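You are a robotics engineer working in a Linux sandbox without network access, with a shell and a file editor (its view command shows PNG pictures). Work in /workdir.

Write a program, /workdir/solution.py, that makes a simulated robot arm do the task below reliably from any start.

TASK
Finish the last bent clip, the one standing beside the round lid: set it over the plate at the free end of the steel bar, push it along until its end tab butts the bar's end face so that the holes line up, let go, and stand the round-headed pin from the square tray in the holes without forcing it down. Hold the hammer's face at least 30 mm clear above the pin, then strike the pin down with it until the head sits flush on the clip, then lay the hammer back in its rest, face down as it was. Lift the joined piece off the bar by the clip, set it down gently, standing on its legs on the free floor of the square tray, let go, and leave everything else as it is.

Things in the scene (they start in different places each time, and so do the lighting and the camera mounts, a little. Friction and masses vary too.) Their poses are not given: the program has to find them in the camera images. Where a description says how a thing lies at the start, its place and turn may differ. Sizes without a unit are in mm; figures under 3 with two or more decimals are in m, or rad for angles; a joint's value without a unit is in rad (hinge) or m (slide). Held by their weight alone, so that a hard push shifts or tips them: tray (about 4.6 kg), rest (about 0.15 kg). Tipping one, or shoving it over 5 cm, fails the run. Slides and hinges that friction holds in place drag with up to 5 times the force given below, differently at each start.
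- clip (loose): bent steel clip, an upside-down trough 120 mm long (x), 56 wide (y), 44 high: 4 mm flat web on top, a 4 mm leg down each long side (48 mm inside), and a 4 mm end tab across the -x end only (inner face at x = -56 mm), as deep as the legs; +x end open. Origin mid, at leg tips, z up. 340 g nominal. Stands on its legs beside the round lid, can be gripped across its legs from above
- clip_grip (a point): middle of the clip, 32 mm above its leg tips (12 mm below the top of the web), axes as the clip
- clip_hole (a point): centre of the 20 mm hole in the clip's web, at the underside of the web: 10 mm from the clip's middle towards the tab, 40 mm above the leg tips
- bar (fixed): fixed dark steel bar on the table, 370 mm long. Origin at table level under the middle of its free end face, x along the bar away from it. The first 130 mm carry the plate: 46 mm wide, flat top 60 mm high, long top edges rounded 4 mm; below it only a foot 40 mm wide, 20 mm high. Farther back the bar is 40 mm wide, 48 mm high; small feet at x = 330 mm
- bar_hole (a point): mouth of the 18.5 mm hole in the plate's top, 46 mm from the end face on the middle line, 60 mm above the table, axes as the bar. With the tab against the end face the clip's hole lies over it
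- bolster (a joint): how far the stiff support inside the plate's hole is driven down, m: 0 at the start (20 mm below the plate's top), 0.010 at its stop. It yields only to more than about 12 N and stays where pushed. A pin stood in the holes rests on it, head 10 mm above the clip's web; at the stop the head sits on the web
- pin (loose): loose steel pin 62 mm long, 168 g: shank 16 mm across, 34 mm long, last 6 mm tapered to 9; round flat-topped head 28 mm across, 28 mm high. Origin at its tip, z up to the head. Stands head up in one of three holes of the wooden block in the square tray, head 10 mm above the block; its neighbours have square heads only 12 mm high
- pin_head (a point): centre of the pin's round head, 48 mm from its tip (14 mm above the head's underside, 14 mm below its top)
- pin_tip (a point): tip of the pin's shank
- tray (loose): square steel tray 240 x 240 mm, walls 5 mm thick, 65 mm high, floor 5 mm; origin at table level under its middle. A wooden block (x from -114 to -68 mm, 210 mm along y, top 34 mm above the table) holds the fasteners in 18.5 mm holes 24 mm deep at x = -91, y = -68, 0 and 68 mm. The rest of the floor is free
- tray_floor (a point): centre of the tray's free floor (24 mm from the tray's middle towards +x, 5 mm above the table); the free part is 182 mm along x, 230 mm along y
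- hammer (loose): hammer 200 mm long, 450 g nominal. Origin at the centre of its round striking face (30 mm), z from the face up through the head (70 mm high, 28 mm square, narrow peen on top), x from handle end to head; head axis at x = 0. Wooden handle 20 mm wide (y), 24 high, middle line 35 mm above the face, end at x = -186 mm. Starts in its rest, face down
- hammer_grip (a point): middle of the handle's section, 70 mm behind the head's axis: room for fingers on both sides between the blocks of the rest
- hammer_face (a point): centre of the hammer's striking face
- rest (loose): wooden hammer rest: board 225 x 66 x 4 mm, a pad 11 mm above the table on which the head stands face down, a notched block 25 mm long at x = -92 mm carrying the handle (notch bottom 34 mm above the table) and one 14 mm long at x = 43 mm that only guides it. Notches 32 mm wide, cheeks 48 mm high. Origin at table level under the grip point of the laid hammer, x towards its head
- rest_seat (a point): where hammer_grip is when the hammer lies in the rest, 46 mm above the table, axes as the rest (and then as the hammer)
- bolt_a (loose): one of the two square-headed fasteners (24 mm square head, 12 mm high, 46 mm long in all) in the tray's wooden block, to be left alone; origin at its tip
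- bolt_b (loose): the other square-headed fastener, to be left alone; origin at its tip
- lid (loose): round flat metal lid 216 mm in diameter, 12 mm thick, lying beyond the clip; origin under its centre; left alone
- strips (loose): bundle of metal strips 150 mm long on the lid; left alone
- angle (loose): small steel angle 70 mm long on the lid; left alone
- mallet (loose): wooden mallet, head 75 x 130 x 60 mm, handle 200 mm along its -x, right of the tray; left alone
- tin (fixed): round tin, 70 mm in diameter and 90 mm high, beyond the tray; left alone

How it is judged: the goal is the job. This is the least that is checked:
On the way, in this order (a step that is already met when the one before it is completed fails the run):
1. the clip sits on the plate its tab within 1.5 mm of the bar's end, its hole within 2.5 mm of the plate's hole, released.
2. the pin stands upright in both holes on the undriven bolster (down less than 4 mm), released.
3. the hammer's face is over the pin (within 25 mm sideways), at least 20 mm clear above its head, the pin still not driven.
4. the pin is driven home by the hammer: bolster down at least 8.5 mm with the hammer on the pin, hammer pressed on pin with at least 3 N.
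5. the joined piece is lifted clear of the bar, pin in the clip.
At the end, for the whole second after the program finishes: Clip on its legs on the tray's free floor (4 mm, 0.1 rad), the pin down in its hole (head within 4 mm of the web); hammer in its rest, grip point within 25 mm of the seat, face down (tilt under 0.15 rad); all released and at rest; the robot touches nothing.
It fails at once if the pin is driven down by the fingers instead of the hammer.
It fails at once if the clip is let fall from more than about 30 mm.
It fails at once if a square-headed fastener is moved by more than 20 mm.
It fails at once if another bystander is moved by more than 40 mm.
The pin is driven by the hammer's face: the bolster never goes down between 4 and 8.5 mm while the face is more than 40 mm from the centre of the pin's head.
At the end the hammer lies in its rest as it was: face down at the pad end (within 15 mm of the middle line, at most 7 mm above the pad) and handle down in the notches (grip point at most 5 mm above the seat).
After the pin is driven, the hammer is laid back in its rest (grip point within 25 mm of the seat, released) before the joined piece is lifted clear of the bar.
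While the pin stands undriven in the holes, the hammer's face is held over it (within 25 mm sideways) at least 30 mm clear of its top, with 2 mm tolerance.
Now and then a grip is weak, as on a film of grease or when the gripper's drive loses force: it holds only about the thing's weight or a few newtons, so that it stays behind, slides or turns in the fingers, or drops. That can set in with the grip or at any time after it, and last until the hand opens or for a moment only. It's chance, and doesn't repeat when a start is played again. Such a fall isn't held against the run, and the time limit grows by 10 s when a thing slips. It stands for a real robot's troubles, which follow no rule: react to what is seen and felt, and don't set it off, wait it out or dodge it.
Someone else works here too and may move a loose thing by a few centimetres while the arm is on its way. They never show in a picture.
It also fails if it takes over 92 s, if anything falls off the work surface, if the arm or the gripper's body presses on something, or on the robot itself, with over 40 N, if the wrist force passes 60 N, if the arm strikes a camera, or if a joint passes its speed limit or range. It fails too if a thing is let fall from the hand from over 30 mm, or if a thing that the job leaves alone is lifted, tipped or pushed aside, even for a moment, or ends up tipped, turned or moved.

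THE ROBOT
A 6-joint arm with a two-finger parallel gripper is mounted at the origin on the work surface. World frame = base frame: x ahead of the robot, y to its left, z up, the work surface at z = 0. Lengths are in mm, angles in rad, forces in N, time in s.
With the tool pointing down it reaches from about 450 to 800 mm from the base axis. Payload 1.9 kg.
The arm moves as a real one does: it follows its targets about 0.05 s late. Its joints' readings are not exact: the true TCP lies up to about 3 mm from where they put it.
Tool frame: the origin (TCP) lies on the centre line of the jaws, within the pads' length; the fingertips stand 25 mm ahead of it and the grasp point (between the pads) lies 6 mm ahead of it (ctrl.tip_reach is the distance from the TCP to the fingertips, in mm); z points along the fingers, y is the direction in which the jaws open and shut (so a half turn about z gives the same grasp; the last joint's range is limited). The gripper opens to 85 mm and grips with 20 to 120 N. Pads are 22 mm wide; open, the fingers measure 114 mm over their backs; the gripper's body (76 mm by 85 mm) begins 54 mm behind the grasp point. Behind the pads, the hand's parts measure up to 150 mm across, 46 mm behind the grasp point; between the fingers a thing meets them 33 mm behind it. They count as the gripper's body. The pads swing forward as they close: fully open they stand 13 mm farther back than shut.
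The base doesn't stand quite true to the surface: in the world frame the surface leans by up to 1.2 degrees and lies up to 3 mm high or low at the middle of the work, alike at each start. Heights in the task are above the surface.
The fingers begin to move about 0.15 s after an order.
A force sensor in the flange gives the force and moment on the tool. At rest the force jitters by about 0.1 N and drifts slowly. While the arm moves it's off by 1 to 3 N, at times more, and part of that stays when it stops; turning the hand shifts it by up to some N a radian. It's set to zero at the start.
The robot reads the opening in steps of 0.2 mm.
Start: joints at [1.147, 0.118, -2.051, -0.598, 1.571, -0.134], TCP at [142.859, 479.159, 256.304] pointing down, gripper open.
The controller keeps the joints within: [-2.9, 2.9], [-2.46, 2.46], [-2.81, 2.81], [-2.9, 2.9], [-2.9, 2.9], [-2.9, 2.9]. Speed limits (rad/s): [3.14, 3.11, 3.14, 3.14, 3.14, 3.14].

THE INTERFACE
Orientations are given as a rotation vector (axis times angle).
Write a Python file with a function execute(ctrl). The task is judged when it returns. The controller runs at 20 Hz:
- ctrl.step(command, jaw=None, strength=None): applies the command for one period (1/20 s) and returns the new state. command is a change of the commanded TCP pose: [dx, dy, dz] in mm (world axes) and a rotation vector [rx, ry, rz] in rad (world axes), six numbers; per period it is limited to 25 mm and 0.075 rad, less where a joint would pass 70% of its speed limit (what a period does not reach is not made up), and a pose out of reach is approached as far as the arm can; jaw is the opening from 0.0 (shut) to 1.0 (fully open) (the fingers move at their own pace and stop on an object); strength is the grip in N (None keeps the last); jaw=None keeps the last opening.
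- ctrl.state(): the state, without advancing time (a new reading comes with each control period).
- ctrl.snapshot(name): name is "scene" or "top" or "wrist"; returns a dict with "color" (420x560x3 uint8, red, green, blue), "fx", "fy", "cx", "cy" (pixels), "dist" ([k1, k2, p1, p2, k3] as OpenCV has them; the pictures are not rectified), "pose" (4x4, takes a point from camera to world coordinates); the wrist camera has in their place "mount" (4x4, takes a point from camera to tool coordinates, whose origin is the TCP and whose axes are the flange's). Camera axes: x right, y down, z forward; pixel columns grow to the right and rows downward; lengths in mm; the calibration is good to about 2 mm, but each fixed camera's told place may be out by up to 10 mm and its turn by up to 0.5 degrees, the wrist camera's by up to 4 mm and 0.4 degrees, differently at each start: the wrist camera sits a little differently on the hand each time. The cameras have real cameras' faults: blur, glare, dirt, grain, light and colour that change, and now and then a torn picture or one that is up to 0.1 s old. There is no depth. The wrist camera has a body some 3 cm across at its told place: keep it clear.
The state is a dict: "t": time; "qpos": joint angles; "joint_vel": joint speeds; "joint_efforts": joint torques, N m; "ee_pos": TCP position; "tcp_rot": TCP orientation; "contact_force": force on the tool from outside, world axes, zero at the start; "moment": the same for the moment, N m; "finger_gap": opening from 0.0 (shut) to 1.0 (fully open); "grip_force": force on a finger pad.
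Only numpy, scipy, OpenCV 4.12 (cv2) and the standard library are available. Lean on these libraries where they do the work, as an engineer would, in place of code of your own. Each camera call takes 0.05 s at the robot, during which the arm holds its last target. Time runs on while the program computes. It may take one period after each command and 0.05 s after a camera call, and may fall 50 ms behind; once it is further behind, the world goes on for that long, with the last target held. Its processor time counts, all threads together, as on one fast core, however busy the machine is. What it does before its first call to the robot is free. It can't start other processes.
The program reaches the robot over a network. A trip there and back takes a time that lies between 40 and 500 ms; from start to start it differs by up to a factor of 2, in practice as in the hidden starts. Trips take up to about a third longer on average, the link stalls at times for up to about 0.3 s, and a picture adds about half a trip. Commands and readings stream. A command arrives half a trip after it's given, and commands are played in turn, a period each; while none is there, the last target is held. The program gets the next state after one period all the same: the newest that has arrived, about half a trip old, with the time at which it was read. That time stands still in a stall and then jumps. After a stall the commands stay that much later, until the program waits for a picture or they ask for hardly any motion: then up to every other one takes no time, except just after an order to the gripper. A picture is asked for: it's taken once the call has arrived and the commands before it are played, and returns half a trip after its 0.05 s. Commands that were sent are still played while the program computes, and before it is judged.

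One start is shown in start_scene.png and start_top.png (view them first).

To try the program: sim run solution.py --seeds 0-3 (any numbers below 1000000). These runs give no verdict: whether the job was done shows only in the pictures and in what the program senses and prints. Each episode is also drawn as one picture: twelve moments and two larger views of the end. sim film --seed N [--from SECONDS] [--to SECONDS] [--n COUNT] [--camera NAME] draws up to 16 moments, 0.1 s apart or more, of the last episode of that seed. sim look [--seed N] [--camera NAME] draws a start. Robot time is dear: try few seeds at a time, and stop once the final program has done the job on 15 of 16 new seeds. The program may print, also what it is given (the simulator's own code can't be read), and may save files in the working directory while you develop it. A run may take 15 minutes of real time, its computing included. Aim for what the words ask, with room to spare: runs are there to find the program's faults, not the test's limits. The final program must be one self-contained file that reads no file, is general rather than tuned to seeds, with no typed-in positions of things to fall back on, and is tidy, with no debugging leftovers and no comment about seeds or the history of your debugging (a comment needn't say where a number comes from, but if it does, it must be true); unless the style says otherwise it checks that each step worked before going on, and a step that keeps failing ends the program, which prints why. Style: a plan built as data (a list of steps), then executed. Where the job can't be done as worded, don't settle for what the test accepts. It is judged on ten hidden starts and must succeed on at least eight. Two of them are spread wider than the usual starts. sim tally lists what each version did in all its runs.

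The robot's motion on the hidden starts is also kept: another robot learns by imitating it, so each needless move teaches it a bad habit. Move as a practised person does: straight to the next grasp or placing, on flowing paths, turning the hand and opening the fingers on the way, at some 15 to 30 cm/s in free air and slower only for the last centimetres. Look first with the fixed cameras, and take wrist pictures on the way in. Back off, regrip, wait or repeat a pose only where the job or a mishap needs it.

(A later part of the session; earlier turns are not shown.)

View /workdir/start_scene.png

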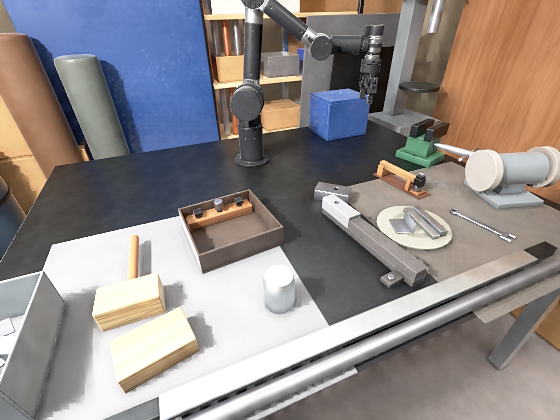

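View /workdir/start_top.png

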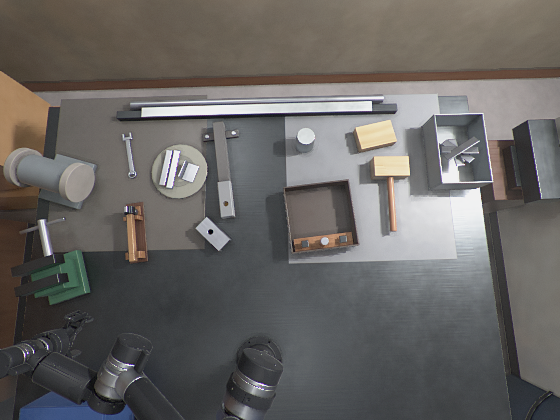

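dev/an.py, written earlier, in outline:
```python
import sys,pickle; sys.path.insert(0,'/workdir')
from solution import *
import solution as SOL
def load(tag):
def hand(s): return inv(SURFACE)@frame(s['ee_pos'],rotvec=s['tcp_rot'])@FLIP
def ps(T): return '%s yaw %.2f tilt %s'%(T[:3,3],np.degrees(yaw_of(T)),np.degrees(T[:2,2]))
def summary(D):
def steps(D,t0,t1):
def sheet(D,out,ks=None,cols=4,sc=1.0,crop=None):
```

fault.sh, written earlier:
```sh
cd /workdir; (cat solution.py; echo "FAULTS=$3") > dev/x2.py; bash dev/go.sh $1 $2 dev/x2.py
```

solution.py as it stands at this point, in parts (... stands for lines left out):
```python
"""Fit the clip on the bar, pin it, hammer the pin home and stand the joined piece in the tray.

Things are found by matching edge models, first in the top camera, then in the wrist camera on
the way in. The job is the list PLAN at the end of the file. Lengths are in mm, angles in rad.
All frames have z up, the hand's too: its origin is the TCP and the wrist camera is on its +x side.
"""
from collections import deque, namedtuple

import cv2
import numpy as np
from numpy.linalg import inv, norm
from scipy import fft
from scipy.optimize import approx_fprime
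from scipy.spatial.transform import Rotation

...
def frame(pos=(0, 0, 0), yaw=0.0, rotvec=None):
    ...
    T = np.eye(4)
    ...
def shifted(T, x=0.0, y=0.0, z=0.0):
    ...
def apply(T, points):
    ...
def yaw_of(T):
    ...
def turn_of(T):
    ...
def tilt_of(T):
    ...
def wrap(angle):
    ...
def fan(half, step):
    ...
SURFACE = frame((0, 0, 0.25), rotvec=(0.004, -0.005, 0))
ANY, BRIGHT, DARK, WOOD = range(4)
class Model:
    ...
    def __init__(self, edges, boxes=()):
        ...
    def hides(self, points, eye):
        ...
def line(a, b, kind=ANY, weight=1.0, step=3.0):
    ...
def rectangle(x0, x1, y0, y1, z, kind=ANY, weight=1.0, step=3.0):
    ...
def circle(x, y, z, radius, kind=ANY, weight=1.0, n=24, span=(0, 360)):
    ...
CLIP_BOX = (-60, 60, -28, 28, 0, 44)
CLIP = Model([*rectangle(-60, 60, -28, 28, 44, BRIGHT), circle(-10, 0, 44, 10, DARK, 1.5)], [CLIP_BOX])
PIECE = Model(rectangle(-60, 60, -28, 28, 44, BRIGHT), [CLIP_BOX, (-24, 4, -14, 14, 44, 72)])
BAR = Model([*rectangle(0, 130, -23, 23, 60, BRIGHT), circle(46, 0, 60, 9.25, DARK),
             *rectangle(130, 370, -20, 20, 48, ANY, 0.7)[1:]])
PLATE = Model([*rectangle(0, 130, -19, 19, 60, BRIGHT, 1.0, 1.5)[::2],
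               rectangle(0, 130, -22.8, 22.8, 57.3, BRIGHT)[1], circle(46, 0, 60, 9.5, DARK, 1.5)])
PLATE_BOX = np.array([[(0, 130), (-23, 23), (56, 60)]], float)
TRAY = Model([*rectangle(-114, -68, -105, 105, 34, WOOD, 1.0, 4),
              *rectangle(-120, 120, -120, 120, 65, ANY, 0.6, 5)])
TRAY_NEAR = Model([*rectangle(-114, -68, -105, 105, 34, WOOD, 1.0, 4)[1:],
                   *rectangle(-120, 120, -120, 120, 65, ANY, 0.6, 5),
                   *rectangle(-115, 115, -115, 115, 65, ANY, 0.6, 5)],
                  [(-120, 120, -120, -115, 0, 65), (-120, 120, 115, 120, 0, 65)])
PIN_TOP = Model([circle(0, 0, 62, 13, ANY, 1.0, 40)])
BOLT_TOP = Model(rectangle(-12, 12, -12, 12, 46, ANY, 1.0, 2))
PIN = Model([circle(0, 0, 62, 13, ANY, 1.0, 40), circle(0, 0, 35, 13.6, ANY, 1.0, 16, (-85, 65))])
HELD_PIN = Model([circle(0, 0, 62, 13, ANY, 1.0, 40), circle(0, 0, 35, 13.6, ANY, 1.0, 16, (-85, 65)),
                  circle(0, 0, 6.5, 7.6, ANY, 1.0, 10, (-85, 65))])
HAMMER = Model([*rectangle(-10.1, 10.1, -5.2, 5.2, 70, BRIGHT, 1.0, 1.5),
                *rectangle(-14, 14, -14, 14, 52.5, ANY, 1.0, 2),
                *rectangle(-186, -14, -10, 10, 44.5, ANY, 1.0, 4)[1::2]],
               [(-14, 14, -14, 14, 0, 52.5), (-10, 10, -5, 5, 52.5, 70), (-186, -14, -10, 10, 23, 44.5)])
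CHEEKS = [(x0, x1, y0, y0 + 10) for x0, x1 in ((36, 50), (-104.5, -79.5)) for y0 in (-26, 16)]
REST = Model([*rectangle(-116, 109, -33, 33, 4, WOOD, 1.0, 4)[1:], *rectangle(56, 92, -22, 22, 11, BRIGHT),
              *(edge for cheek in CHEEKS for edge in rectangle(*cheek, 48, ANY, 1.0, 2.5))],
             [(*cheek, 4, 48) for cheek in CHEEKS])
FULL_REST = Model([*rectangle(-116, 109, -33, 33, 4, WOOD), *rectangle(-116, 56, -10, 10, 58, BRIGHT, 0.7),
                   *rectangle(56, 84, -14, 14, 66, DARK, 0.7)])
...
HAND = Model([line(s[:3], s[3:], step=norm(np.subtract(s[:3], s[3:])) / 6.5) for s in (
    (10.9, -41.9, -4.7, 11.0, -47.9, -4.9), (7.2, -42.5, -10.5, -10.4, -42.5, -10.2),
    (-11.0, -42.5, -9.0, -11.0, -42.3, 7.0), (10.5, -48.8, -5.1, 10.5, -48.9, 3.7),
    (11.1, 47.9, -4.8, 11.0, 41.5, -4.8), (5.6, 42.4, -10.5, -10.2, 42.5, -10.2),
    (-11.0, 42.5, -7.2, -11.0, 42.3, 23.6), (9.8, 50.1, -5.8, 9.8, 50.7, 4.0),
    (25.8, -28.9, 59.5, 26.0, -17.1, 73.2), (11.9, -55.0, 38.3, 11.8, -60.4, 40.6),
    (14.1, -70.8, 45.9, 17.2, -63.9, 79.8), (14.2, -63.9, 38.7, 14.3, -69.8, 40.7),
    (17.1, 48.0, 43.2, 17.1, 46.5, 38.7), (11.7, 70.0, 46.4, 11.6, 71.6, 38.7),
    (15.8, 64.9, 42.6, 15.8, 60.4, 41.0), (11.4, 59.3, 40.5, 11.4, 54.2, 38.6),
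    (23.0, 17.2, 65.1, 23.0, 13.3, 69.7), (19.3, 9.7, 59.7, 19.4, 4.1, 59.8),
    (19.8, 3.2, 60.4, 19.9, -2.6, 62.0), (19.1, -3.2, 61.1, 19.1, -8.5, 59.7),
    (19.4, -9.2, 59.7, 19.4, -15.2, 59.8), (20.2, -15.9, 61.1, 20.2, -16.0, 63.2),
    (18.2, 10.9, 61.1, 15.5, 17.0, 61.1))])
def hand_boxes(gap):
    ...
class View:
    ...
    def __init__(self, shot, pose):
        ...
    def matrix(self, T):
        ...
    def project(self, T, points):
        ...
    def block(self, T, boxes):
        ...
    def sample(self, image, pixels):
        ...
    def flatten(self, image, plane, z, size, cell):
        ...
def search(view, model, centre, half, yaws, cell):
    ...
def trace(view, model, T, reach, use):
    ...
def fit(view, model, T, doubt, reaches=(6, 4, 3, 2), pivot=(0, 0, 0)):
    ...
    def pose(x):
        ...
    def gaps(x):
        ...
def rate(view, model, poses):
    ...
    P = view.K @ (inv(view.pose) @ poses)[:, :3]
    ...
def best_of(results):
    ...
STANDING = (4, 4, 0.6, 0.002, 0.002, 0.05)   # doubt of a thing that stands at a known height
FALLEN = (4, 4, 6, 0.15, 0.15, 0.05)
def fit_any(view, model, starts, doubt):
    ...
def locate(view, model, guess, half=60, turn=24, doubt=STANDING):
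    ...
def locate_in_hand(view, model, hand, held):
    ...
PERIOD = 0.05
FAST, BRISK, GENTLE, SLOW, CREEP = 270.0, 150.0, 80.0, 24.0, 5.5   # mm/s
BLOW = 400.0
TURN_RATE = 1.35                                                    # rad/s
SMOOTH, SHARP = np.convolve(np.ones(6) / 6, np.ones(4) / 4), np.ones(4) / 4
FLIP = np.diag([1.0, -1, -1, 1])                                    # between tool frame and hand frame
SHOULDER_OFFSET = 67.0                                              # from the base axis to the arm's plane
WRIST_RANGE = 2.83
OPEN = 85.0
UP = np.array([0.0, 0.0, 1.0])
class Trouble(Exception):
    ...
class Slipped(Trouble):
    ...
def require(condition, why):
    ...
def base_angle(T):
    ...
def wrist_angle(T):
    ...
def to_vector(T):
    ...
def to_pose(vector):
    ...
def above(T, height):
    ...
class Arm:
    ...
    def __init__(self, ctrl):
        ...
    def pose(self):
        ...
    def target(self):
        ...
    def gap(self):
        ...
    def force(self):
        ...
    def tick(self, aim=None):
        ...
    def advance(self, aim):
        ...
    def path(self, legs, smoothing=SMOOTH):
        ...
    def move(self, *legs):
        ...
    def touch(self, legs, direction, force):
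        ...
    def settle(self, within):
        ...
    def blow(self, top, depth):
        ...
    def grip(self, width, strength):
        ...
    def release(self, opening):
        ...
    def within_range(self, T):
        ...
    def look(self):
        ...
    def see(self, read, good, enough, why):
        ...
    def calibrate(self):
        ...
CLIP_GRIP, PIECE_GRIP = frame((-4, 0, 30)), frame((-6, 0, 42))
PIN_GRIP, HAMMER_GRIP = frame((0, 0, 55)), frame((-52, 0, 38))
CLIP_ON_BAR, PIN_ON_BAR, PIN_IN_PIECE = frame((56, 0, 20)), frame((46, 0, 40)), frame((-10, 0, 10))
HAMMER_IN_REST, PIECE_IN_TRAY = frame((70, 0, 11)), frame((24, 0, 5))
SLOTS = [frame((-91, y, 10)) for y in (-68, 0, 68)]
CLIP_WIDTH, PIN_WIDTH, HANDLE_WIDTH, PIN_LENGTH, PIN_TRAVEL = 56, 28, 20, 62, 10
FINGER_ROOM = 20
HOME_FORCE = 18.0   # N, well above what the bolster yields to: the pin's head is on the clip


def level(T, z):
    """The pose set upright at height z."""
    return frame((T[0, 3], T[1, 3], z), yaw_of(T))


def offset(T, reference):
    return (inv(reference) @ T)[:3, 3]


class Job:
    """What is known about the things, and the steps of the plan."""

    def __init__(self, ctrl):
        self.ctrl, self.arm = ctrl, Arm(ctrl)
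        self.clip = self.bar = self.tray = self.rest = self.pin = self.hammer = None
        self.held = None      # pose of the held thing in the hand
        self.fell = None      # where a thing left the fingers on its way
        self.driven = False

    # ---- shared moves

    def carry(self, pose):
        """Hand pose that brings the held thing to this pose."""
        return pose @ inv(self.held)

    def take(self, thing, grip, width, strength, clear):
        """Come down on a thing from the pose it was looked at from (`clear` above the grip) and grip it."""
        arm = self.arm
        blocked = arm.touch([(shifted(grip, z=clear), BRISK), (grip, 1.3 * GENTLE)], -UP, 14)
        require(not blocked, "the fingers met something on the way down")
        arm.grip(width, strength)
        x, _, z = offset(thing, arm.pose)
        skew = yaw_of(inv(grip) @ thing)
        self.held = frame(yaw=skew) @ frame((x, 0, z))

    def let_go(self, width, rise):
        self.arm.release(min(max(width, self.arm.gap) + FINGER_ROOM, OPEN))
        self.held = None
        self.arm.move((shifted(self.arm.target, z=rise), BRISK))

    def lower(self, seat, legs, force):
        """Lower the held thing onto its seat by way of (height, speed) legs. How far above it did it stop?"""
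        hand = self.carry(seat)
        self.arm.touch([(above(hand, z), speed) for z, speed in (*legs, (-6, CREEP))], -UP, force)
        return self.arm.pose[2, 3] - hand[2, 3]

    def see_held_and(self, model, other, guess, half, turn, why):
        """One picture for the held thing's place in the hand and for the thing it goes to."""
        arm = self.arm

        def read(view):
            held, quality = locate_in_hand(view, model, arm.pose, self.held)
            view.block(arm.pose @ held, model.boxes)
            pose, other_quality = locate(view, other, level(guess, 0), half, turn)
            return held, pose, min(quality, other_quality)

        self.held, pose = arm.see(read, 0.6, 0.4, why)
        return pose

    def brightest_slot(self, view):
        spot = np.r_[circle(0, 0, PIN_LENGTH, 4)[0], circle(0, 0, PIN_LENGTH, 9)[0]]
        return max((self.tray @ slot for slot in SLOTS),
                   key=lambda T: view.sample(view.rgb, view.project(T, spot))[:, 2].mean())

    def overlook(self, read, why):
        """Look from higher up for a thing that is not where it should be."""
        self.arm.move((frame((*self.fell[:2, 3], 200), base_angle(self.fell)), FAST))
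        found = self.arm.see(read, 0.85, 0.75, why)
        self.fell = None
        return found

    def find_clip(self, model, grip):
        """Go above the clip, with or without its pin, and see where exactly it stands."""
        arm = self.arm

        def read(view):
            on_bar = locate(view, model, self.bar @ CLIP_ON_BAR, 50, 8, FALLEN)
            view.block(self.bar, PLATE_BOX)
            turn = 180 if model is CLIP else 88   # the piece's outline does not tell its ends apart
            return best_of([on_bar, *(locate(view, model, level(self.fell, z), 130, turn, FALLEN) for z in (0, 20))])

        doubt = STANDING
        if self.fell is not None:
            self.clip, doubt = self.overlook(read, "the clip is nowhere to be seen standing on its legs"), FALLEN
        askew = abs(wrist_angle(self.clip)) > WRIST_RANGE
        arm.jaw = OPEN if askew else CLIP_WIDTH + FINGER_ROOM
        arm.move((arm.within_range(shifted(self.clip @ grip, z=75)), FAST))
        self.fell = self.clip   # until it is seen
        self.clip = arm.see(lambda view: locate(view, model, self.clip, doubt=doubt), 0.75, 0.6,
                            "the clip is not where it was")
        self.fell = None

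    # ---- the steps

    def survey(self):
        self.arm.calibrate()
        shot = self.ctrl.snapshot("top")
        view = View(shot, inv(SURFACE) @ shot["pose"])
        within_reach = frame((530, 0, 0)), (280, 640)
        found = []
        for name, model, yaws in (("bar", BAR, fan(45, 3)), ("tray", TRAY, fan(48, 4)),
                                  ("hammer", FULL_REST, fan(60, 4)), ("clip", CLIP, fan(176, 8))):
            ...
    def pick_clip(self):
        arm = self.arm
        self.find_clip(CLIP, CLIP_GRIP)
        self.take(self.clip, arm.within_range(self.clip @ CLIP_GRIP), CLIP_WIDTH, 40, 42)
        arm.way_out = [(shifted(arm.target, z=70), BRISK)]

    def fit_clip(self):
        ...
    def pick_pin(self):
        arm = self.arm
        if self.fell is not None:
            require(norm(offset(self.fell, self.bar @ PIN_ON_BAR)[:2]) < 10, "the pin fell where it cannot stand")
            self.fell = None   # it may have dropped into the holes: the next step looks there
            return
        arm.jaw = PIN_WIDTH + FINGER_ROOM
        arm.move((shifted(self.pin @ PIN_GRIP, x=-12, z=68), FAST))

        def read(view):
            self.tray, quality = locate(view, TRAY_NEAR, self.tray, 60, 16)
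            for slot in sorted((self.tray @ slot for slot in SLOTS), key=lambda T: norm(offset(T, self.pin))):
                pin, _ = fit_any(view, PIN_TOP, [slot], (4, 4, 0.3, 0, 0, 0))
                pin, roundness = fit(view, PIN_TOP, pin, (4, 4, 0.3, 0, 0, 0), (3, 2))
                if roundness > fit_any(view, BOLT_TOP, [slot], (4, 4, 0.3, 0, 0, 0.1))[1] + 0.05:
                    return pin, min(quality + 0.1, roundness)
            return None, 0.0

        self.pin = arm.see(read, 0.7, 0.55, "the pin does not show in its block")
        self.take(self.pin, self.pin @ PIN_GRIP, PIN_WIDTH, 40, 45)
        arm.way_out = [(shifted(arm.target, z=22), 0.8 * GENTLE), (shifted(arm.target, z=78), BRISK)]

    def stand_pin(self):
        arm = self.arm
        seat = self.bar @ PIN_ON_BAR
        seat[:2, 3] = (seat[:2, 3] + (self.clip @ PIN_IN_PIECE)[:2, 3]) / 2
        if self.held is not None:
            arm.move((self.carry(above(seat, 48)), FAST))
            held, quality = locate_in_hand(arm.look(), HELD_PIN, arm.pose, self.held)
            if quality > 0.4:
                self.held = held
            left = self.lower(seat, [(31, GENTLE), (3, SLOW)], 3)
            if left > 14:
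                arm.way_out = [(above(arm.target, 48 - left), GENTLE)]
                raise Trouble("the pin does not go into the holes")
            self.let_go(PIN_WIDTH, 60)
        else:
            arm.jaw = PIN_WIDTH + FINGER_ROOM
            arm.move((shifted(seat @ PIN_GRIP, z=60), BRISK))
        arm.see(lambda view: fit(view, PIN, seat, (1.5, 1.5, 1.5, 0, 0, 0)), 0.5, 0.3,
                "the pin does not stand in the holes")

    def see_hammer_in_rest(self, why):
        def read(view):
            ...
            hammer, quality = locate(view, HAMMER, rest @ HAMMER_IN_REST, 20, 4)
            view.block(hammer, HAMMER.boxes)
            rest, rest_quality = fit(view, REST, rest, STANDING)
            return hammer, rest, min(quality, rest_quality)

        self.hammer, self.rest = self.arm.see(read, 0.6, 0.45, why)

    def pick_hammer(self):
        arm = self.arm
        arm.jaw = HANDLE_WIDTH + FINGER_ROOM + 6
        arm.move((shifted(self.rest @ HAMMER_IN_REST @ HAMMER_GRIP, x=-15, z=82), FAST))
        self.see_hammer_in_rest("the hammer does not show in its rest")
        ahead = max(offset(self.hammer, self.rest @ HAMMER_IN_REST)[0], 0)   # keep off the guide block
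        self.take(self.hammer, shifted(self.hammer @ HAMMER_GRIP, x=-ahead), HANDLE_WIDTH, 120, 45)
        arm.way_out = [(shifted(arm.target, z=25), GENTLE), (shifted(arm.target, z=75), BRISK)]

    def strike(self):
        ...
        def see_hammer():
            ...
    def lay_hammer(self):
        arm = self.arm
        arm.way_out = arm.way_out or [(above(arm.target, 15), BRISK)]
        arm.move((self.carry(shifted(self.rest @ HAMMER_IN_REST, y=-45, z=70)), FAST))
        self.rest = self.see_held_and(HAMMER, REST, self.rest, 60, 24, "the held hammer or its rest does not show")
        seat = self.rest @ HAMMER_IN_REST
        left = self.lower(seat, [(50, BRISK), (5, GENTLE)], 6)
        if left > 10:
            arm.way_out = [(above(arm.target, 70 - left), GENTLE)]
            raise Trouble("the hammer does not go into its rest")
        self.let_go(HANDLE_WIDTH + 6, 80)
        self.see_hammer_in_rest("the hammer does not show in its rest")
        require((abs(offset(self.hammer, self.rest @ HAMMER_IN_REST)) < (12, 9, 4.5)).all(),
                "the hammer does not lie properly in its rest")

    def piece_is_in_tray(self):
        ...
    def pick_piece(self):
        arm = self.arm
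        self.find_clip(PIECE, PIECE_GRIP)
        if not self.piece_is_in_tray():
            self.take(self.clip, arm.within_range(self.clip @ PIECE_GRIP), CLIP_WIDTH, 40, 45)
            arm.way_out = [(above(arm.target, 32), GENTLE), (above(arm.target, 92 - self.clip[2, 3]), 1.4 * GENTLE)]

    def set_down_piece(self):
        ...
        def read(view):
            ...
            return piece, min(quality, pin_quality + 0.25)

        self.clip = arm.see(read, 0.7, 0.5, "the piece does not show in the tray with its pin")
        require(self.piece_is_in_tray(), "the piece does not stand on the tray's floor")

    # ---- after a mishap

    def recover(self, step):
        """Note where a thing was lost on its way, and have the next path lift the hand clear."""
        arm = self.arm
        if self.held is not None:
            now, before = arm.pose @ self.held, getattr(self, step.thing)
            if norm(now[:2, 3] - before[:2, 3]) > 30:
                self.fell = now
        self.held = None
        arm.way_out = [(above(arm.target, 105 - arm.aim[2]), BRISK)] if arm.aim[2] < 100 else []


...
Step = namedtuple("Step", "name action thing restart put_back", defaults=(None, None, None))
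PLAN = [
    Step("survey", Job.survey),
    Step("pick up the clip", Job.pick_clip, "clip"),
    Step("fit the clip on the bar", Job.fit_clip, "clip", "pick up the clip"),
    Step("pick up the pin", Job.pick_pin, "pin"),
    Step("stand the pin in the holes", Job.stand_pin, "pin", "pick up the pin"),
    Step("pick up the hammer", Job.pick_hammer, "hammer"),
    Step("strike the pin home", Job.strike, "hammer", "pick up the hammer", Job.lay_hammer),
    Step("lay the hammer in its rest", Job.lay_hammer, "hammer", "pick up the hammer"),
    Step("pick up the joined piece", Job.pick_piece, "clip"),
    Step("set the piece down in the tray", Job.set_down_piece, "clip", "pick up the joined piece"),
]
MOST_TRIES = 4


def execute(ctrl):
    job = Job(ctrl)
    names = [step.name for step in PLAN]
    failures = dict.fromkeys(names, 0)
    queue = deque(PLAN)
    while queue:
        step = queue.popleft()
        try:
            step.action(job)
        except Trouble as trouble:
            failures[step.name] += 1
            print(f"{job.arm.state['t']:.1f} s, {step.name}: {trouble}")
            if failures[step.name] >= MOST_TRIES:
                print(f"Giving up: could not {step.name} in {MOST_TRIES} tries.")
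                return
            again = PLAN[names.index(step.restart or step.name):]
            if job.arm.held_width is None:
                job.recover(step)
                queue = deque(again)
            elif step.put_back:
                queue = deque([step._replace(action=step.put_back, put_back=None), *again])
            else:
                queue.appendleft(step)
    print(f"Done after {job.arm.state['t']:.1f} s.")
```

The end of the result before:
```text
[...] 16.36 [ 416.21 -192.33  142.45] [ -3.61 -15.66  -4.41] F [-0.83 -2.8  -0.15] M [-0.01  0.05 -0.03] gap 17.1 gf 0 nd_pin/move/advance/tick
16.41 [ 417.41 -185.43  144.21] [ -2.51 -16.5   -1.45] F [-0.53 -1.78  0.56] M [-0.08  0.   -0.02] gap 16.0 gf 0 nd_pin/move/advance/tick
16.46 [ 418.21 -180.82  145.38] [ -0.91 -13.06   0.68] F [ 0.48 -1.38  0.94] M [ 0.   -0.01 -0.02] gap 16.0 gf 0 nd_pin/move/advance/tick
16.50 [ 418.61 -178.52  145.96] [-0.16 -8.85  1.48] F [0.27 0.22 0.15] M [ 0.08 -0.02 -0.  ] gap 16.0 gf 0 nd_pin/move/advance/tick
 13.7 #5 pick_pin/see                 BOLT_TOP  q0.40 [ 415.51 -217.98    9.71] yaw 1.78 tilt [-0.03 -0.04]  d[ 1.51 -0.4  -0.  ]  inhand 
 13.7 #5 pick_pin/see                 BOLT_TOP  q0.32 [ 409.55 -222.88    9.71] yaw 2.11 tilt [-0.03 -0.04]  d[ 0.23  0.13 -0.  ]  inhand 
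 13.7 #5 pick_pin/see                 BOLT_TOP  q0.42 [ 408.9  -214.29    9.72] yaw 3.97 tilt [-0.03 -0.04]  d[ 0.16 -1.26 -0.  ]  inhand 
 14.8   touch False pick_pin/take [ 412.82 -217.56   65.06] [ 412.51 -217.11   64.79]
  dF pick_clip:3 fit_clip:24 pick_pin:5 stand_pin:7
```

```bash
cd /workdir && python3 - <<'EOF'
s=open('solution.py').read()
def rep(a,b):
    global s
    assert s.count(a)==1,(s.count(a),a)
    s=s.replace(a,b)
def between(a,b,new):
    global s
    i=s.index(a); j=s.index(b,i); s=s[:i]+new+s[j:]
rep("        self.fell = None      # where a thing left the fingers on its way\n","        self.lost = None      # where a held thing was when it was missed\n")
between("    def overlook","    # ---- the steps",'''    def find_clip(self, model, grip):
        """Go above the clip, with or without its pin, and see exactly where it stands."""
        arm = self.arm
        guess, self.lost = self.clip if self.lost is None else self.lost, None

        def look_closely(doubt, enough):
            askew = abs(wrist_angle(self.clip)) > WRIST_RANGE
            arm.jaw = OPEN if askew else CLIP_WIDTH + FINGER_ROOM
            arm.move((arm.within_range(shifted(self.clip @ grip, z=75)), FAST))
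            self.clip = arm.see(lambda view: locate(view, model, self.clip, doubt=doubt), 0.75, enough,
                                "the clip does not show clearly enough to grip it")

        def read_widely(view):
            on_bar = locate(view, model, self.bar @ CLIP_ON_BAR, 50, 8, FALLEN)
            view.block(self.bar, PLATE_BOX)
            turn = 180 if model is CLIP else 88   # the piece's outline does not tell its ends apart
            return best_of([on_bar, *(locate(view, model, level(guess, z), 130, turn, FALLEN) for z in (0, 20))])

        if distance(guess, self.clip) < 50:
            with suppress(Trouble):
                return look_closely(STANDING, 0.62)
        arm.move((frame((*guess[:2, 3], 200), base_angle(guess)), FAST))
        self.clip = arm.see(read_widely, 0.85, 0.75, "the clip is nowhere to be seen standing on its legs")
        look_closely(FALLEN, 0.72)

''')
rep("from collections import deque, namedtuple\n","from collections import deque, namedtuple\nfrom contextlib import suppress\n")
rep('''def offset(T, reference):
    return (inv(reference) @ T)[:3, 3]
''','''def offset(T, reference):
    return (inv(reference) @ T)[:3, 3]


def distance(A, B):
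    """How far apart two poses are, seen from above."""
    return norm(A[:2, 3] - B[:2, 3])
''')
between("        if self.fell is not None:\n            require(norm","        arm.jaw = PIN_WIDTH + FINGER_ROOM\n        arm.move((shifted(self.pin",'''        lost, self.lost = self.lost, None
        if lost is not None and distance(lost, self.bar @ PIN_ON_BAR) < 10:
            return   # it may have dropped into the holes: the next step looks there
''')
rep("key=lambda T: norm(offset(T, self.pin))","key=lambda T: distance(T, self.pin)")
rep('''    def pick_hammer(self):
        arm = self.arm
''','''    def hammer_is_in_rest(self):
        return (abs(offset(self.hammer, self.rest @ HAMMER_IN_REST)) < (12, 9, 4.5)).all()

    def pick_hammer(self):
        arm = self.arm
        self.lost = None
''')
rep('''        ahead = max(''','''        if self.driven and self.hammer_is_in_rest():
            return
        ahead = max(''')
rep('''        arm = self.arm
        arm.way_out = arm.way_out or''','''        if self.held is None:
            return
        arm = self.arm
        arm.way_out = arm.way_out or''')
rep('''        require((abs(offset(self.hammer, self.rest @ HAMMER_IN_REST)) < (12, 9, 4.5)).all(),
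                "the hammer does not lie properly in its rest")''','''        require(self.hammer_is_in_rest(), "the hammer does not lie properly in its rest")''')
between("    def recover","MOST_TRIES = 4",'''    def recover(self):
        """With the hand empty: note where a thing was missed, and have the next path lift the hand clear."""
        arm = self.arm
        if self.held is not None:
            self.lost, self.held = arm.pose @ self.held, None
        arm.way_out = [(above(arm.target, 105 - arm.aim[2]), BRISK)] if arm.aim[2] < 100 else []


# If a step fails with the hand empty, the plan goes on from `restart`. If the hand still holds its
# thing, the step is tried again, unless `put_back` says how to lay the thing down for a fresh grip.
Step = namedtuple("Step", "name action restart put_back", defaults=(None, None))

PLAN = [
    Step("find the things", Job.survey),
    Step("pick up the clip", Job.pick_clip),
    Step("fit the clip on the bar", Job.fit_clip, "pick up the clip"),
    Step("pick up the pin", Job.pick_pin),
    Step("stand the pin in the holes", Job.stand_pin, "pick up the pin"),
    Step("pick up the hammer", Job.pick_hammer),
    Step("strike the pin home", Job.strike, "pick up the hammer", Job.lay_hammer),
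    Step("lay the hammer in its rest", Job.lay_hammer, "pick up the hammer"),
    Step("pick up the joined piece", Job.pick_piece),
    Step("set the piece down in the tray", Job.set_down_piece, "pick up the joined piece"),
]
''')
rep("job.recover(step)","job.recover()")
open('solution.py','w').write(s)
EOF
bash dev/fault.sh 118 f "[('stand_pin/move',0.3,0.4,30),('strike/move',1.3,0.25,19.9)]"; python3 dev/an.py f_118 | grep -e strike -e lay_ -e DIP -e dF | grep -v -e REST -e 'rest/see' | cut -c1-200
```

```text
seed 118: ran (44.88 s, 2.1 s of it while the program computed)
  peaks (forces smoothed over 0.04 s; joint_speed as a share of its limit): {'wrist_N': 25.55, 'joint_speed': 0.28}; upsets: ['clip was moved 15 mm at 1.3 s']
    FAULT ('stand_pin/move', 0.3, 0.4, 30) at 15.7
    16.5 s, stand the pin in the holes: it slipped out of the fingers
    FAULT ('strike/move', 1.3, 0.25, 19.9) at 30.9
    31.6 s, strike the pin home: it slipped out of the fingers
    35.3 s, pick up the hammer: the hammer does not show in its rest
    38.1 s, pick up the hammer: the hammer does not show in its rest
    40.6 s, pick up the hammer: the hammer does not show in its rest
    43.4 s, pick up the hammer: the hammer does not show in its rest
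    Giving up: could not pick up the hammer in 4 tries.
1 run

  DIP t=31.2 strike/move/advance/tick 117/18.3 3/19.9 0/19.9 0/19.9 0/19.9 0/19.9 0/16.4 0/8.5 0/8.1 0/7.9 0/7.9 0/7.9
  dF pick_clip:3 fit_clip:26 pick_pin:6 stand_pin:8 pick_hammer:5 strike:6
```

```bash
cd /workdir && sim film --seed 118 --from 30.9 --to 32.5 --n 12 --camera scene; ls -t pics | head -2; python3 -c "
import sys; sys.path.insert(0,'dev')
from an import *
D=load('f_118'); n=len(D['snap']); sheet(D,'m.png',ks=[n-1],cols=1,sc=1.2)"
```

```text
picture: /workdir/pics/part_3_118.png
part_3_118.png
film_66_118.png
```

View /workdir/pics/film_66_118.png

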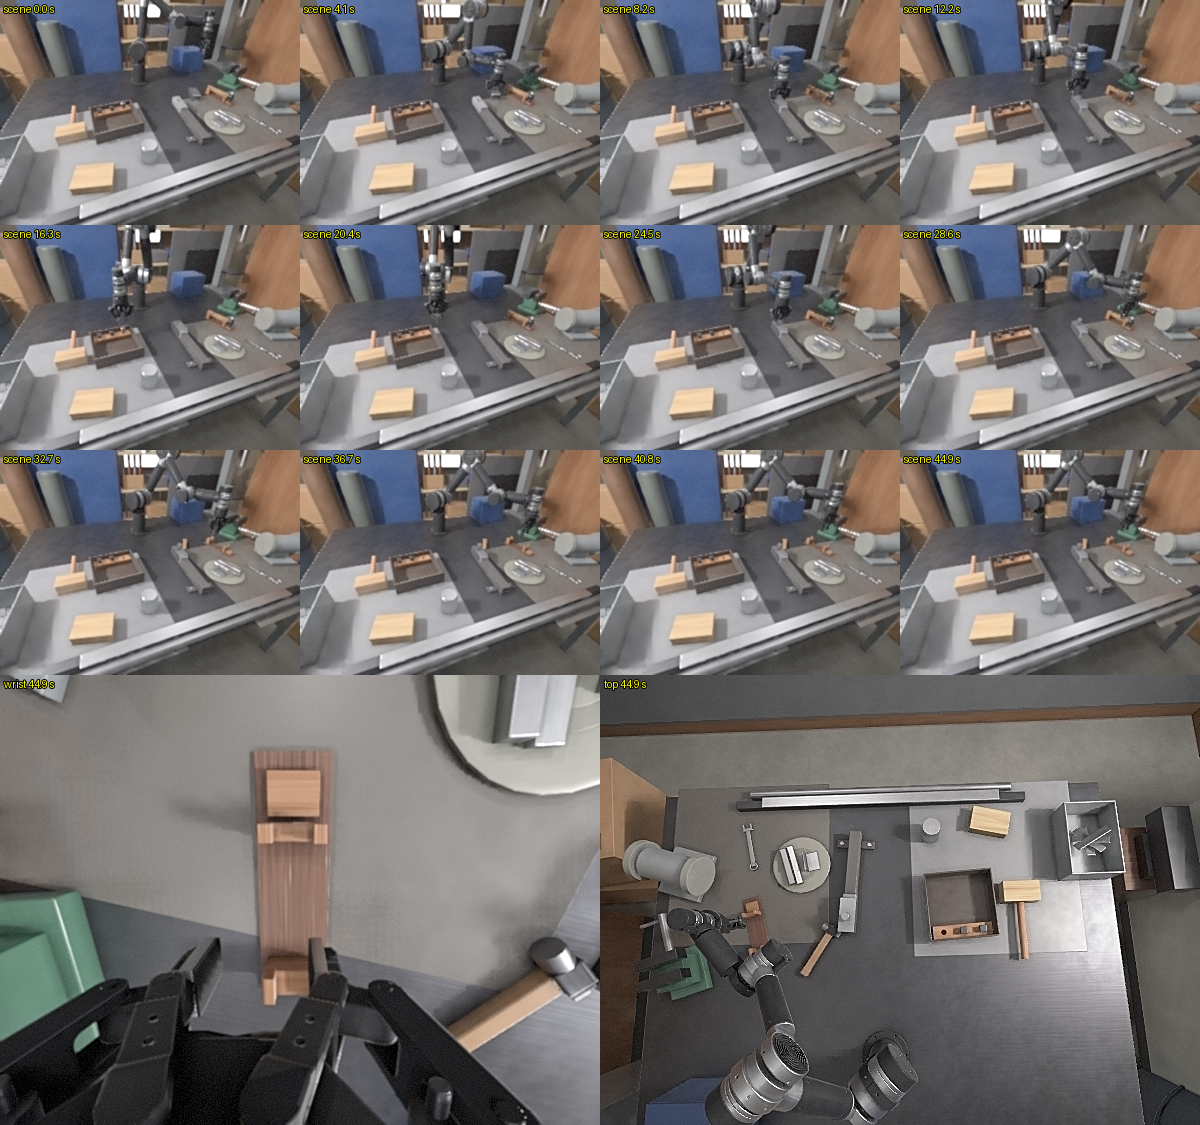

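```bash
cd /workdir && bash dev/fault.sh 119 f "[('stand_pin/lower',0.3,0.25,29),('strike/move',1.3,0.3,19.55),('set_down_piece/move',1.2,0.1,55.9)]"; python3 dev/an.py f_119 | grep -e strike -e lay_ -e DIP -e dF -e stand -e set_down| grep -v -e REST -e 'rest/see' -e TRAY | cut -c1-200
```

```text
seed 119: stopped at 49.20 s: the force at the wrist passed 60 N (49.2 s, 0.95 s of it while the program computed)
  peaks (forces smoothed over 0.04 s; joint_speed as a share of its limit): {'wrist_N': 60.9, 'joint_speed': 0.69}; upsets: ['clip was moved 27 mm at 1.7 s']
    FAULT ('stand_pin/lower', 0.3, 0.25, 29) at 20.3
    20.9 s, stand the pin in the holes: the pin does not go into the holes
    FAULT ('strike/move', 1.3, 0.3, 19.55) at 31.4
    blow 38.9 -1.48 0.001
    FAULT ('set_down_piece/move', 1.2, 0.1, 55.9) at 45.8
    46.4 s, set the piece down in the tray: it slipped out of the fingers
1 run

 19.9 #6 stand_pin                    HELD_PIN  q0.71 [475.92  95.57  87.46] yaw -5.98 tilt [-0.17  0.02]  d[ 0.34 -0.12 -0.72]  inhand [  0.09  -0.12 -56.  ] yaw 0.00 tilt [-0.16  0.01]
 20.9   touch True stand_pin/lower [477.36  96.55 120.61] [475.83  96.42 120.6 ]
 22.1 #7 stand_pin                    HELD_PIN  q0.73 [479.72  96.11  62.75] yaw -5.89 tilt [-5.52  0.6 ]  d[  3.59   0.06 -25.91]  inhand 
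 24.9   touch True stand_pin/lower [480.92  96.1  119.82] [479.99  95.93 119.78]
 26.1 #8 stand_pin/see                PIN       q0.66 [476.07  95.02  39.01] yaw -5.90 tilt [ 0.01 -0.  ]  d[ 0.46 -1.26 -0.6 ]  inhand 
 32.8 #10 strike/see                   HAMMER    q0.79 [476.35  95.55 147.36] yaw -39.55 tilt [-0.18 -0.05]  d[ 0.53 -0.24 -0.06]  inhand [ 52.18  -0.24 -38.73] yaw -0.07 tilt [ 0.05 -0.04]
 34.5 #11 strike/see                   HAMMER    q0.79 [474.79  95.55 117.33] yaw -39.58 tilt [0.01 0.03]  d[0.12 0.01 0.05]  inhand [ 52.3   -0.23 -38.68] yaw -0.04 tilt [-0.02 -0.06]
 36.5 #12 lay_hammer/see_held_and/see  HAMMER    q0.71 [474.81 457.96  83.21] yaw 36.05 tilt [0.13 0.05]  d[-0.22  0.05 -0.3 ]  inhand [ 52.08  -0.18 -38.98] yaw -0.02 tilt [ 0.29 -0.02]
 39.1   touch True lay_hammer/lower [406.16 463.    49.42] [406.   462.42  49.33]
  DIP t=20.6 stand_pin/lower/touch/advance/tick 39/26.6 0/28.7 0/29.1 0/29.1 0/29.1 0/29.1 20/25.7 39/24.1 39/24.1 39/24.1 39/24.1 39/24.1
  DIP t=31.8 strike/move/advance/tick 117/18.3 117/18.3 36/19.6 21/19.6 21/19.6 21/19.6 21/19.6 21/19.6 70/19.0 118/18.3 118/18.3 118/18.3
  DIP t=46.1 set_down_piece/move/advance/tick 44/55.0 44/55.0 10/55.7 0/55.8 0/54.4 0/48.8 0/44.2 0/44.0 0/44.0 0/44.0 0/44.0 0/44.0
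  dF pick_clip:5 fit_clip:27 pick_pin:3 stand_pin:12 pick_hammer:17 strike:40 lay_hammer:18 pick_piece:71 set_down_piece:12
```

```bash
cd /workdir && python3 dev/an.py f_119 | tail -16 | cut -c1-170; python3 dev/an.py f_119 48.3 50 | cut -c1-140; python3 -c "
import sys; sys.path.insert(0,'dev')
from an import *
D=load('f_119'); n=len(D['snap']); sheet(D,'m.png',ks=[7,n-2,n-1],cols=3,sc=1.2)"
```

View /workdir/m.png

```text
 44.1   touch False pick_piece/take [479.01  95.55  63.87] [479.18  95.72  63.44]
 47.3 #15 pick_piece/find_clip/see     PIECE     q0.81 [501.62  78.47  29.7 ] yaw -4.99 tilt [-0.11 -9.76]  d[ 0.57  2.64 10.08]  inhand 
 47.3 #15 pick_piece/find_clip/see     PIECE     q0.23 [485.28  95.19  19.87] yaw -6.07 tilt [0.44 0.68]  d[-0.09  0.13  0.25]  inhand 
 47.3 #15 pick_piece/find_clip/see     PIECE     q0.84 [503.29  80.27  27.72] yaw -6.29 tilt [ -2.11 -10.12]  d[1.86 2.13 8.11]  inhand 
 47.3 #15 pick_piece/find_clip/see     PIECE     q0.70 [500.    74.92  32.82] yaw -2.91 tilt [ 2.45 -8.59]  d[-0.3   4.05 13.2 ]  inhand 
 47.3 #15 pick_piece/find_clip/see     PIECE     q0.53 [498.21  80.82  27.78] yaw -6.29 tilt [ -2.15 -10.24]  d[-0.11  0.01  0.15]  inhand 
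 47.3 #15 pick_piece/find_clip/see     PIECE     q0.64 [507.76  79.68  27.87] yaw -6.41 tilt [ -2.45 -10.1 ]  d[-0.5  -0.08  0.08]  inhand 
 47.3 #15 pick_piece/find_clip/see     PIECE     q0.58 [503.03  74.6   25.89] yaw -7.03 tilt [-2.7  -9.06]  d[ 0.34 -0.91 -0.79]  inhand 
 47.3 #15 pick_piece/find_clip/see     PIECE     q0.31 [503.86  85.15  28.59] yaw -7.82 tilt [-1.55 -5.47]  d[ 0.04 -0.01 -0.03]  inhand 
 47.3 #15 pick_piece/find_clip/see     PIECE     q1.00 [546.86 -44.45   1.27] yaw -0.27 tilt [-0.2  -0.45]  d[ 0.89 -2.08  1.27]  inhand 
 47.3 #15 pick_piece/find_clip/see     PIECE     q1.00 [548.2  -46.31   3.56] yaw -0.49 tilt [-1.48  1.53]  d[ -5.27   1.06 -16.44]  inhand 
 48.5 #16 pick_piece/find_clip/see     PIECE     q1.00 [547.24 -44.83   1.74] yaw -0.27 tilt [-0.86  0.09]  d[ 0.39 -0.37  0.47]  inhand 
  DIP t=20.6 stand_pin/lower/touch/advance/tick 39/26.6 0/28.7 0/29.1 0/29.1 0/29.1 0/29.1 20/25.7 39/24.1 39/24.1 39/24.1 39/24.1 39/24.1
  DIP t=31.8 strike/move/advance/tick 117/18.3 117/18.3 36/19.6 21/19.6 21/19.6 21/19.6 21/19.6 21/19.6 70/19.0 118/18.3 118/18.3 118/18.3
  DIP t=46.1 set_down_piece/move/advance/tick 44/55.0 44/55.0 10/55.7 0/55.8 0/54.4 0/48.8 0/44.2 0/44.0 0/44.0 0/44.0 0/44.0 0/44.0
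  dF pick_clip:5 fit_clip:27 pick_pin:3 stand_pin:12 pick_hammer:17 strike:40 lay_hammer:18 pick_piece:71 set_down_piece:12
48.30 [539.85 -45.82 121.  ] [ 0.49 -0.19  0.3 ] F [-3.84 -5.11  0.05] M [ 0.1  -0.07  0.14] gap 75.9 gf 0 look/settle/advance/tick
48.49 [539.85 -45.81 120.69] [0.31 0.06 0.46] F [-4.02 -5.16  0.77] M [ 0.11 -0.07  0.13] gap 75.9 gf 0 /take/touch/advance/tick
48.55 [539.84 -45.78 119.76] [0.18 0.1  1.29] F [-3.84 -5.14  0.6 ] M [ 0.1  -0.08  0.12] gap 75.9 gf 0 /take/touch/advance/tick
48.60 [539.82 -45.73 117.88] [0.28 0.05 3.32] F [-4.13 -5.35  0.28] M [ 0.1  -0.07  0.13] gap 75.9 gf 0 /take/touch/advance/tick
48.66 [539.78 -45.65 114.76] [ 0.72 -0.11  6.85] F [-3.88 -4.95  1.01] M [ 0.11 -0.07  0.12] gap 75.9 gf 0 /take/touch/advance/tick
48.71 [539.73 -45.54 110.49] [ 1.24 -0.32 10.41] F [-3.9  -5.    1.19] M [ 0.1  -0.06  0.12] gap 75.9 gf 0 /take/touch/advance/tick
48.76 [539.69 -45.42 105.17] [ 1.5  -0.32 13.06] F [-3.61 -4.6   0.29] M [ 0.09 -0.07  0.11] gap 75.9 gf 0 /take/touch/advance/tick
48.81 [539.66 -45.29  99.21] [ 1.44 -0.13 14.55] F [-3.5  -5.26  0.01] M [ 0.11 -0.06  0.14] gap 75.9 gf 0 /take/touch/advance/tick
48.85 [539.65 -45.18  93.  ] [ 1.29  0.08 16.08] F [-4.51 -5.25  0.34] M [ 0.09 -0.08  0.13] gap 75.9 gf 0 /take/touch/advance/tick
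48.91 [539.68 -45.09  86.86] [ 1.01  0.42 14.78] F [-3.76 -5.55 -0.21] M [ 0.1  -0.05  0.13] gap 75.9 gf 0 /take/touch/advance/tick
48.95 [539.73 -45.03  81.1 ] [ 0.76  0.63 14.95] F [-4.43 -5.61  0.8 ] M [ 0.13 -0.03  0.13] gap 75.9 gf 0 /take/touch/advance/tick
49.01 [539.81 -45.    75.63] [ 0.41  0.71 12.67] F [-3.84 -4.54  0.19] M [ 0.11 -0.05  0.11] gap 75.9 gf 0 /take/touch/advance/tick
49.05 [539.91 -44.98  70.34] [ 0.2   0.76 12.74] F [-3.48 -5.74  0.16] M [ 0.12 -0.04  0.13] gap 75.9 gf 0 /take/touch/advance/tick
49.11 [540.01 -44.96  65.23] [ 0.09  0.83 11.17] F [-3.38 -5.23  0.81] M [ 0.11 -0.05  0.14] gap 75.9 gf 0 /take/touch/advance/tick
49.15 [540.11 -44.95  60.41] [ 1.59  0.3  13.92] F [-20.93   8.43  68.28] M [-0.73  2.77 -0.63] gap 76.1 gf 35 /take/touch/advance/tick
```

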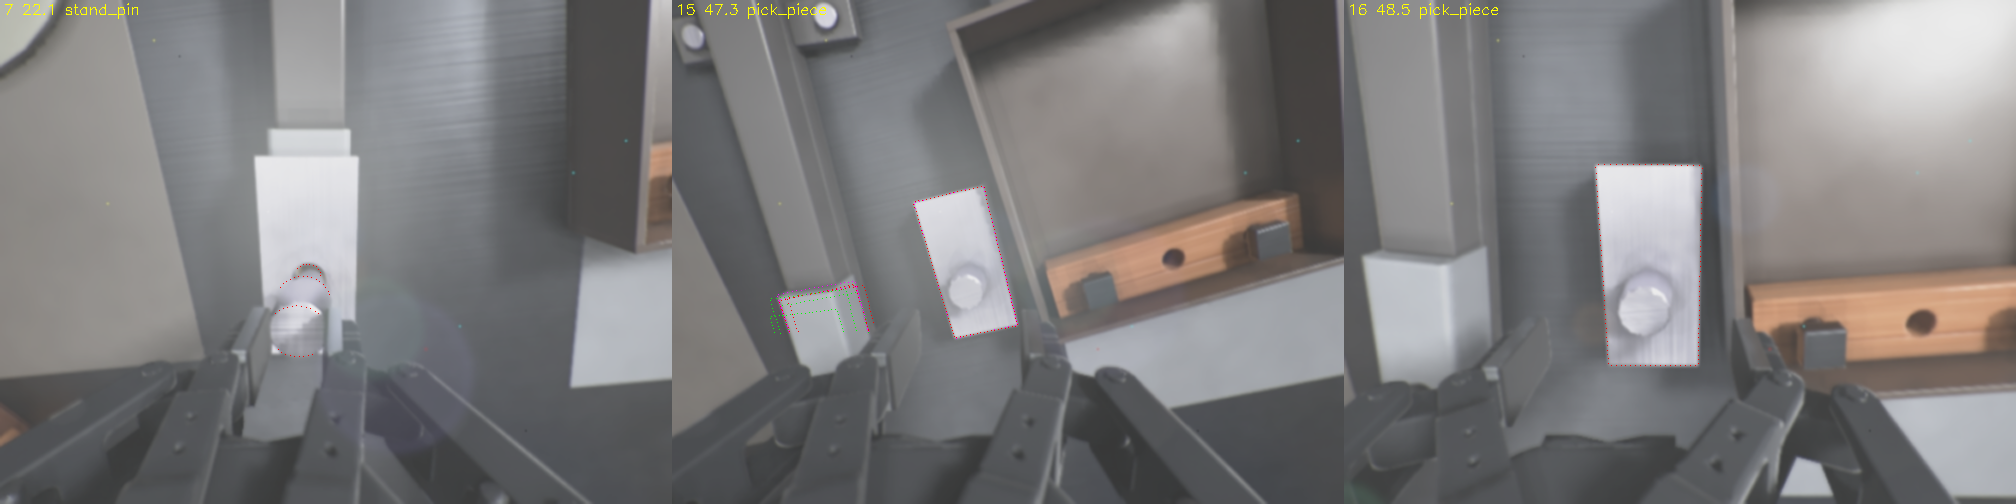

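```bash
cd /workdir && python3 - <<'EOF'
s=open('solution.py').read()
def rep(a,b):
    global s
    assert s.count(a)==1,(s.count(a),a)
    s=s.replace(a,b)
def between(a,b,new):
    global s
    i=s.index(a); j=s.index(b,i); s=s[:i]+new+s[j:]
between("    def take(","        require(not blocked",'''    def take(self, thing, grip, width, strength, fallen=False):
        """Come down on a thing and grip it. One that has fallen may lie close to others: feel the way down."""
        arm = self.arm
        legs = ((65, GENTLE), (0, 0.8 * SLOW)) if fallen else ((44, BRISK), (0, 1.3 * GENTLE))
        blocked = arm.touch([(shifted(grip, z=z), speed) for z, speed in legs], -UP, 6 if fallen else 14)
''')
rep('''        """Go above the clip, with or without its pin, and see exactly where it stands."""''','''        """Go above the clip, with or without its pin, and see exactly where it stands. Had it fallen?"""''')
rep("                return look_closely(STANDING, 0.62)\n","                look_closely(STANDING, 0.62)\n                return False\n")
rep("        look_closely(FALLEN, 0.72)\n","        look_closely(FALLEN, 0.72)\n        return True\n")
rep("        self.find_clip(CLIP, CLIP_GRIP)","        fallen = self.find_clip(CLIP, CLIP_GRIP)")
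rep("CLIP_WIDTH, 40, 42)","CLIP_WIDTH, 40, fallen)")
rep("        self.find_clip(PIECE, PIECE_GRIP)","        fallen = self.find_clip(PIECE, PIECE_GRIP)")
rep("CLIP_WIDTH, 40, 45)","CLIP_WIDTH, 40, fallen)")
rep("PIN_WIDTH, 40, 45)","PIN_WIDTH, 40)")
rep("HANDLE_WIDTH, 120, 45)","HANDLE_WIDTH, 120)")
open('solution.py','w').write(s)
EOF
bash dev/fault.sh 120 f "[('fit_clip/move',1.2,0.25,55.62),('strike/move',1.3,0.2,19.76),('set_down_piece/move',1.2,0.2,55.66)]"; python3 dev/an.py f_120 | grep -e strike -e lay_ -e DIP -e dF -e fit_cl -e set_down| grep -v -e REST -e 'rest/see' -e TRAY -e PLATE | cut -c1-200
```

```text
seed 120: ran (48.72 s, 3.44 s of it while the program computed)
  peaks (forces smoothed over 0.04 s; joint_speed as a share of its limit): {'wrist_N': 18.87, 'joint_speed': 0.52}
    FAULT ('fit_clip/move', 1.2, 0.25, 55.62) at 17.4
    27.6 s, pick up the pin: the pin does not show in its block
    38.6 s, stand the pin in the holes: the pin does not stand in the holes
    41.6 s, pick up the pin: the pin does not show in its block
    44.5 s, pick up the pin: the pin does not show in its block
    47.2 s, pick up the pin: the pin does not show in its block
    Giving up: could not pick up the pin in 4 tries.
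1 run

 18.6 #14 fit_clip/see_held_and/see    CLIP      q0.69 [474.68  79.08  75.68] yaw 2.56 tilt [0.55 0.13]  d[-0.98 -0.07 -4.59]  inhand [  3.16  -0.07 -35.3 ] yaw -0.04 tilt [ 0.46 -0.01]
 20.8   touch True fit_clip/lower [479.61  29.2   57.31] [479.28  29.2   57.39]
 21.8   touch True fit_clip/lower [479.74  29.37  56.2 ] [479.28  29.2   56.13]
 22.9   touch True fit_clip [485.71  29.85  56.98] [485.8   29.56  56.63]
 24.3 #15 fit_clip/see                 CLIP      q0.69 [490.48  29.85  23.52] yaw 3.15 tilt [-0.8  -0.31]  d[0.77 0.11 3.54]  inhand 
 24.3 #15 fit_clip/see                 CLIP      q0.69 [490.48  29.85  23.52] yaw 3.15 tilt [-0.8  -0.31]  d[0.77 0.11 3.54]  inhand 
 24.3 #15 fit_clip/see                 CLIP      q0.68 [490.4   29.83  23.4 ] yaw 3.29 tilt [-0.73 -0.3 ]  d[0.7  0.05 3.42]  inhand 
 24.3 #15 fit_clip/see                 CLIP      q0.73 [490.43  29.88  23.53] yaw 3.03 tilt [-0.85 -0.33]  d[0.72 0.19 3.55]  inhand 
 24.3 #15 fit_clip/see                 CLIP      q0.55 [486.68  29.57  24.51] yaw 3.11 tilt [-0.79 -0.35]  d[ 1.25 -0.1   1.04]  inhand 
 24.3 #15 fit_clip/see                 CLIP      q0.56 [494.81  30.01  24.65] yaw 3.09 tilt [-0.78 -0.35]  d[-0.6  -0.09  1.05]  inhand 
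 24.3 #15 fit_clip/see                 CLIP      q0.20 [490.55  24.33  23.05] yaw 3.30 tilt [-0.92 -0.37]  d[-0.18 -0.55 -0.46]  inhand 
 24.3 #15 fit_clip/see                 CLIP      q0.18 [489.83  34.99  22.96] yaw 3.23 tilt [-0.95 -0.35]  d[-0.34  0.14 -0.59]  inhand 
 24.4 #16 fit_clip/see                 CLIP      q0.67 [490.51  29.87  23.59] yaw 3.18 tilt [-0.7  -0.32]  d[0.81 0.13 3.61]  inhand 
 24.4 #16 fit_clip/see                 CLIP      q0.67 [490.51  29.87  23.59] yaw 3.18 tilt [-0.7  -0.32]  d[0.81 0.13 3.61]  inhand 
 24.4 #16 fit_clip/see                 CLIP      q0.68 [490.45  29.86  23.46] yaw 3.31 tilt [-0.65 -0.3 ]  d[0.76 0.07 3.47]  inhand 
 24.4 #16 fit_clip/see                 CLIP      q0.69 [490.47  29.88  23.58] yaw 3.05 tilt [-0.79 -0.31]  d[0.75 0.2  3.6 ]  inhand 
 24.4 #16 fit_clip/see                 CLIP      q0.53 [486.18  29.57  24.5 ] yaw 3.12 tilt [-0.75 -0.35]  d[ 0.71 -0.08  0.98]  inhand 
 24.4 #16 fit_clip/see                 CLIP      q0.55 [495.09  30.04  24.66] yaw 3.11 tilt [-0.73 -0.33]  d[-0.36 -0.08  1.01]  inhand 
 24.4 #16 fit_clip/see                 CLIP      q0.19 [490.59  24.3   23.07] yaw 3.38 tilt [-0.86 -0.38]  d[-0.18 -0.58 -0.48]  inhand 
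 24.4 #16 fit_clip/see                 CLIP      q0.19 [489.83  34.8   22.95] yaw 3.37 tilt [-0.89 -0.36]  d[-0.39 -0.05 -0.65]  inhand 
 24.6 #17 fit_clip/see                 CLIP      q0.74 [490.26  29.83  23.55] yaw 3.18 tilt [-0.84 -0.31]  d[0.55 0.11 3.57]  inhand 
 24.6 #17 fit_clip/see                 CLIP      q0.74 [490.26  29.83  23.55] yaw 3.18 tilt [-0.84 -0.31]  d[0.55 0.11 3.57]  inhand 
 24.6 #17 fit_clip/see                 CLIP      q0.74 [490.19  29.82  23.47] yaw 3.29 tilt [-0.78 -0.29]  d[0.49 0.06 3.49]  inhand 
 24.6 #17 fit_clip/see                 CLIP      q0.75 [490.25  29.85  23.55] yaw 3.05 tilt [-0.92 -0.3 ]  d[0.53 0.16 3.57]  inhand 
 24.6 #17 fit_clip/see                 CLIP      q0.52 [483.51  29.38  24.46] yaw 3.12 tilt [-0.84 -0.31]  d[-1.73 -0.1   1.02]  inhand 
 24.6 #17 fit_clip/see                 CLIP      q0.55 [495.    30.02  24.62] yaw 3.11 tilt [-0.82 -0.32]  d[-0.22 -0.08  0.99]  inhand 
 24.6 #17 fit_clip/see                 CLIP      q0.17 [490.4   24.17  22.72] yaw 3.35 tilt [-0.96 -0.4 ]  d[-0.16 -0.68 -0.81]  inhand 
 24.6 #17 fit_clip/see                 CLIP      q0.20 [489.84  34.66  22.9 ] yaw 3.39 tilt [-0.99 -0.37]  d[-0.16 -0.17 -0.67]  inhand 
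  DIP t=17.7 fit_clip/move/advance/tick 43/55.3 33/55.5 22/55.7 22/55.7 22/55.7 46/55.1 46/55.1 46/55.1 46/55.1 46/55.1 46/55.1 46/55.1
  dF pick_clip:17 fit_clip:23 pick_pin:9 stand_pin:12
```

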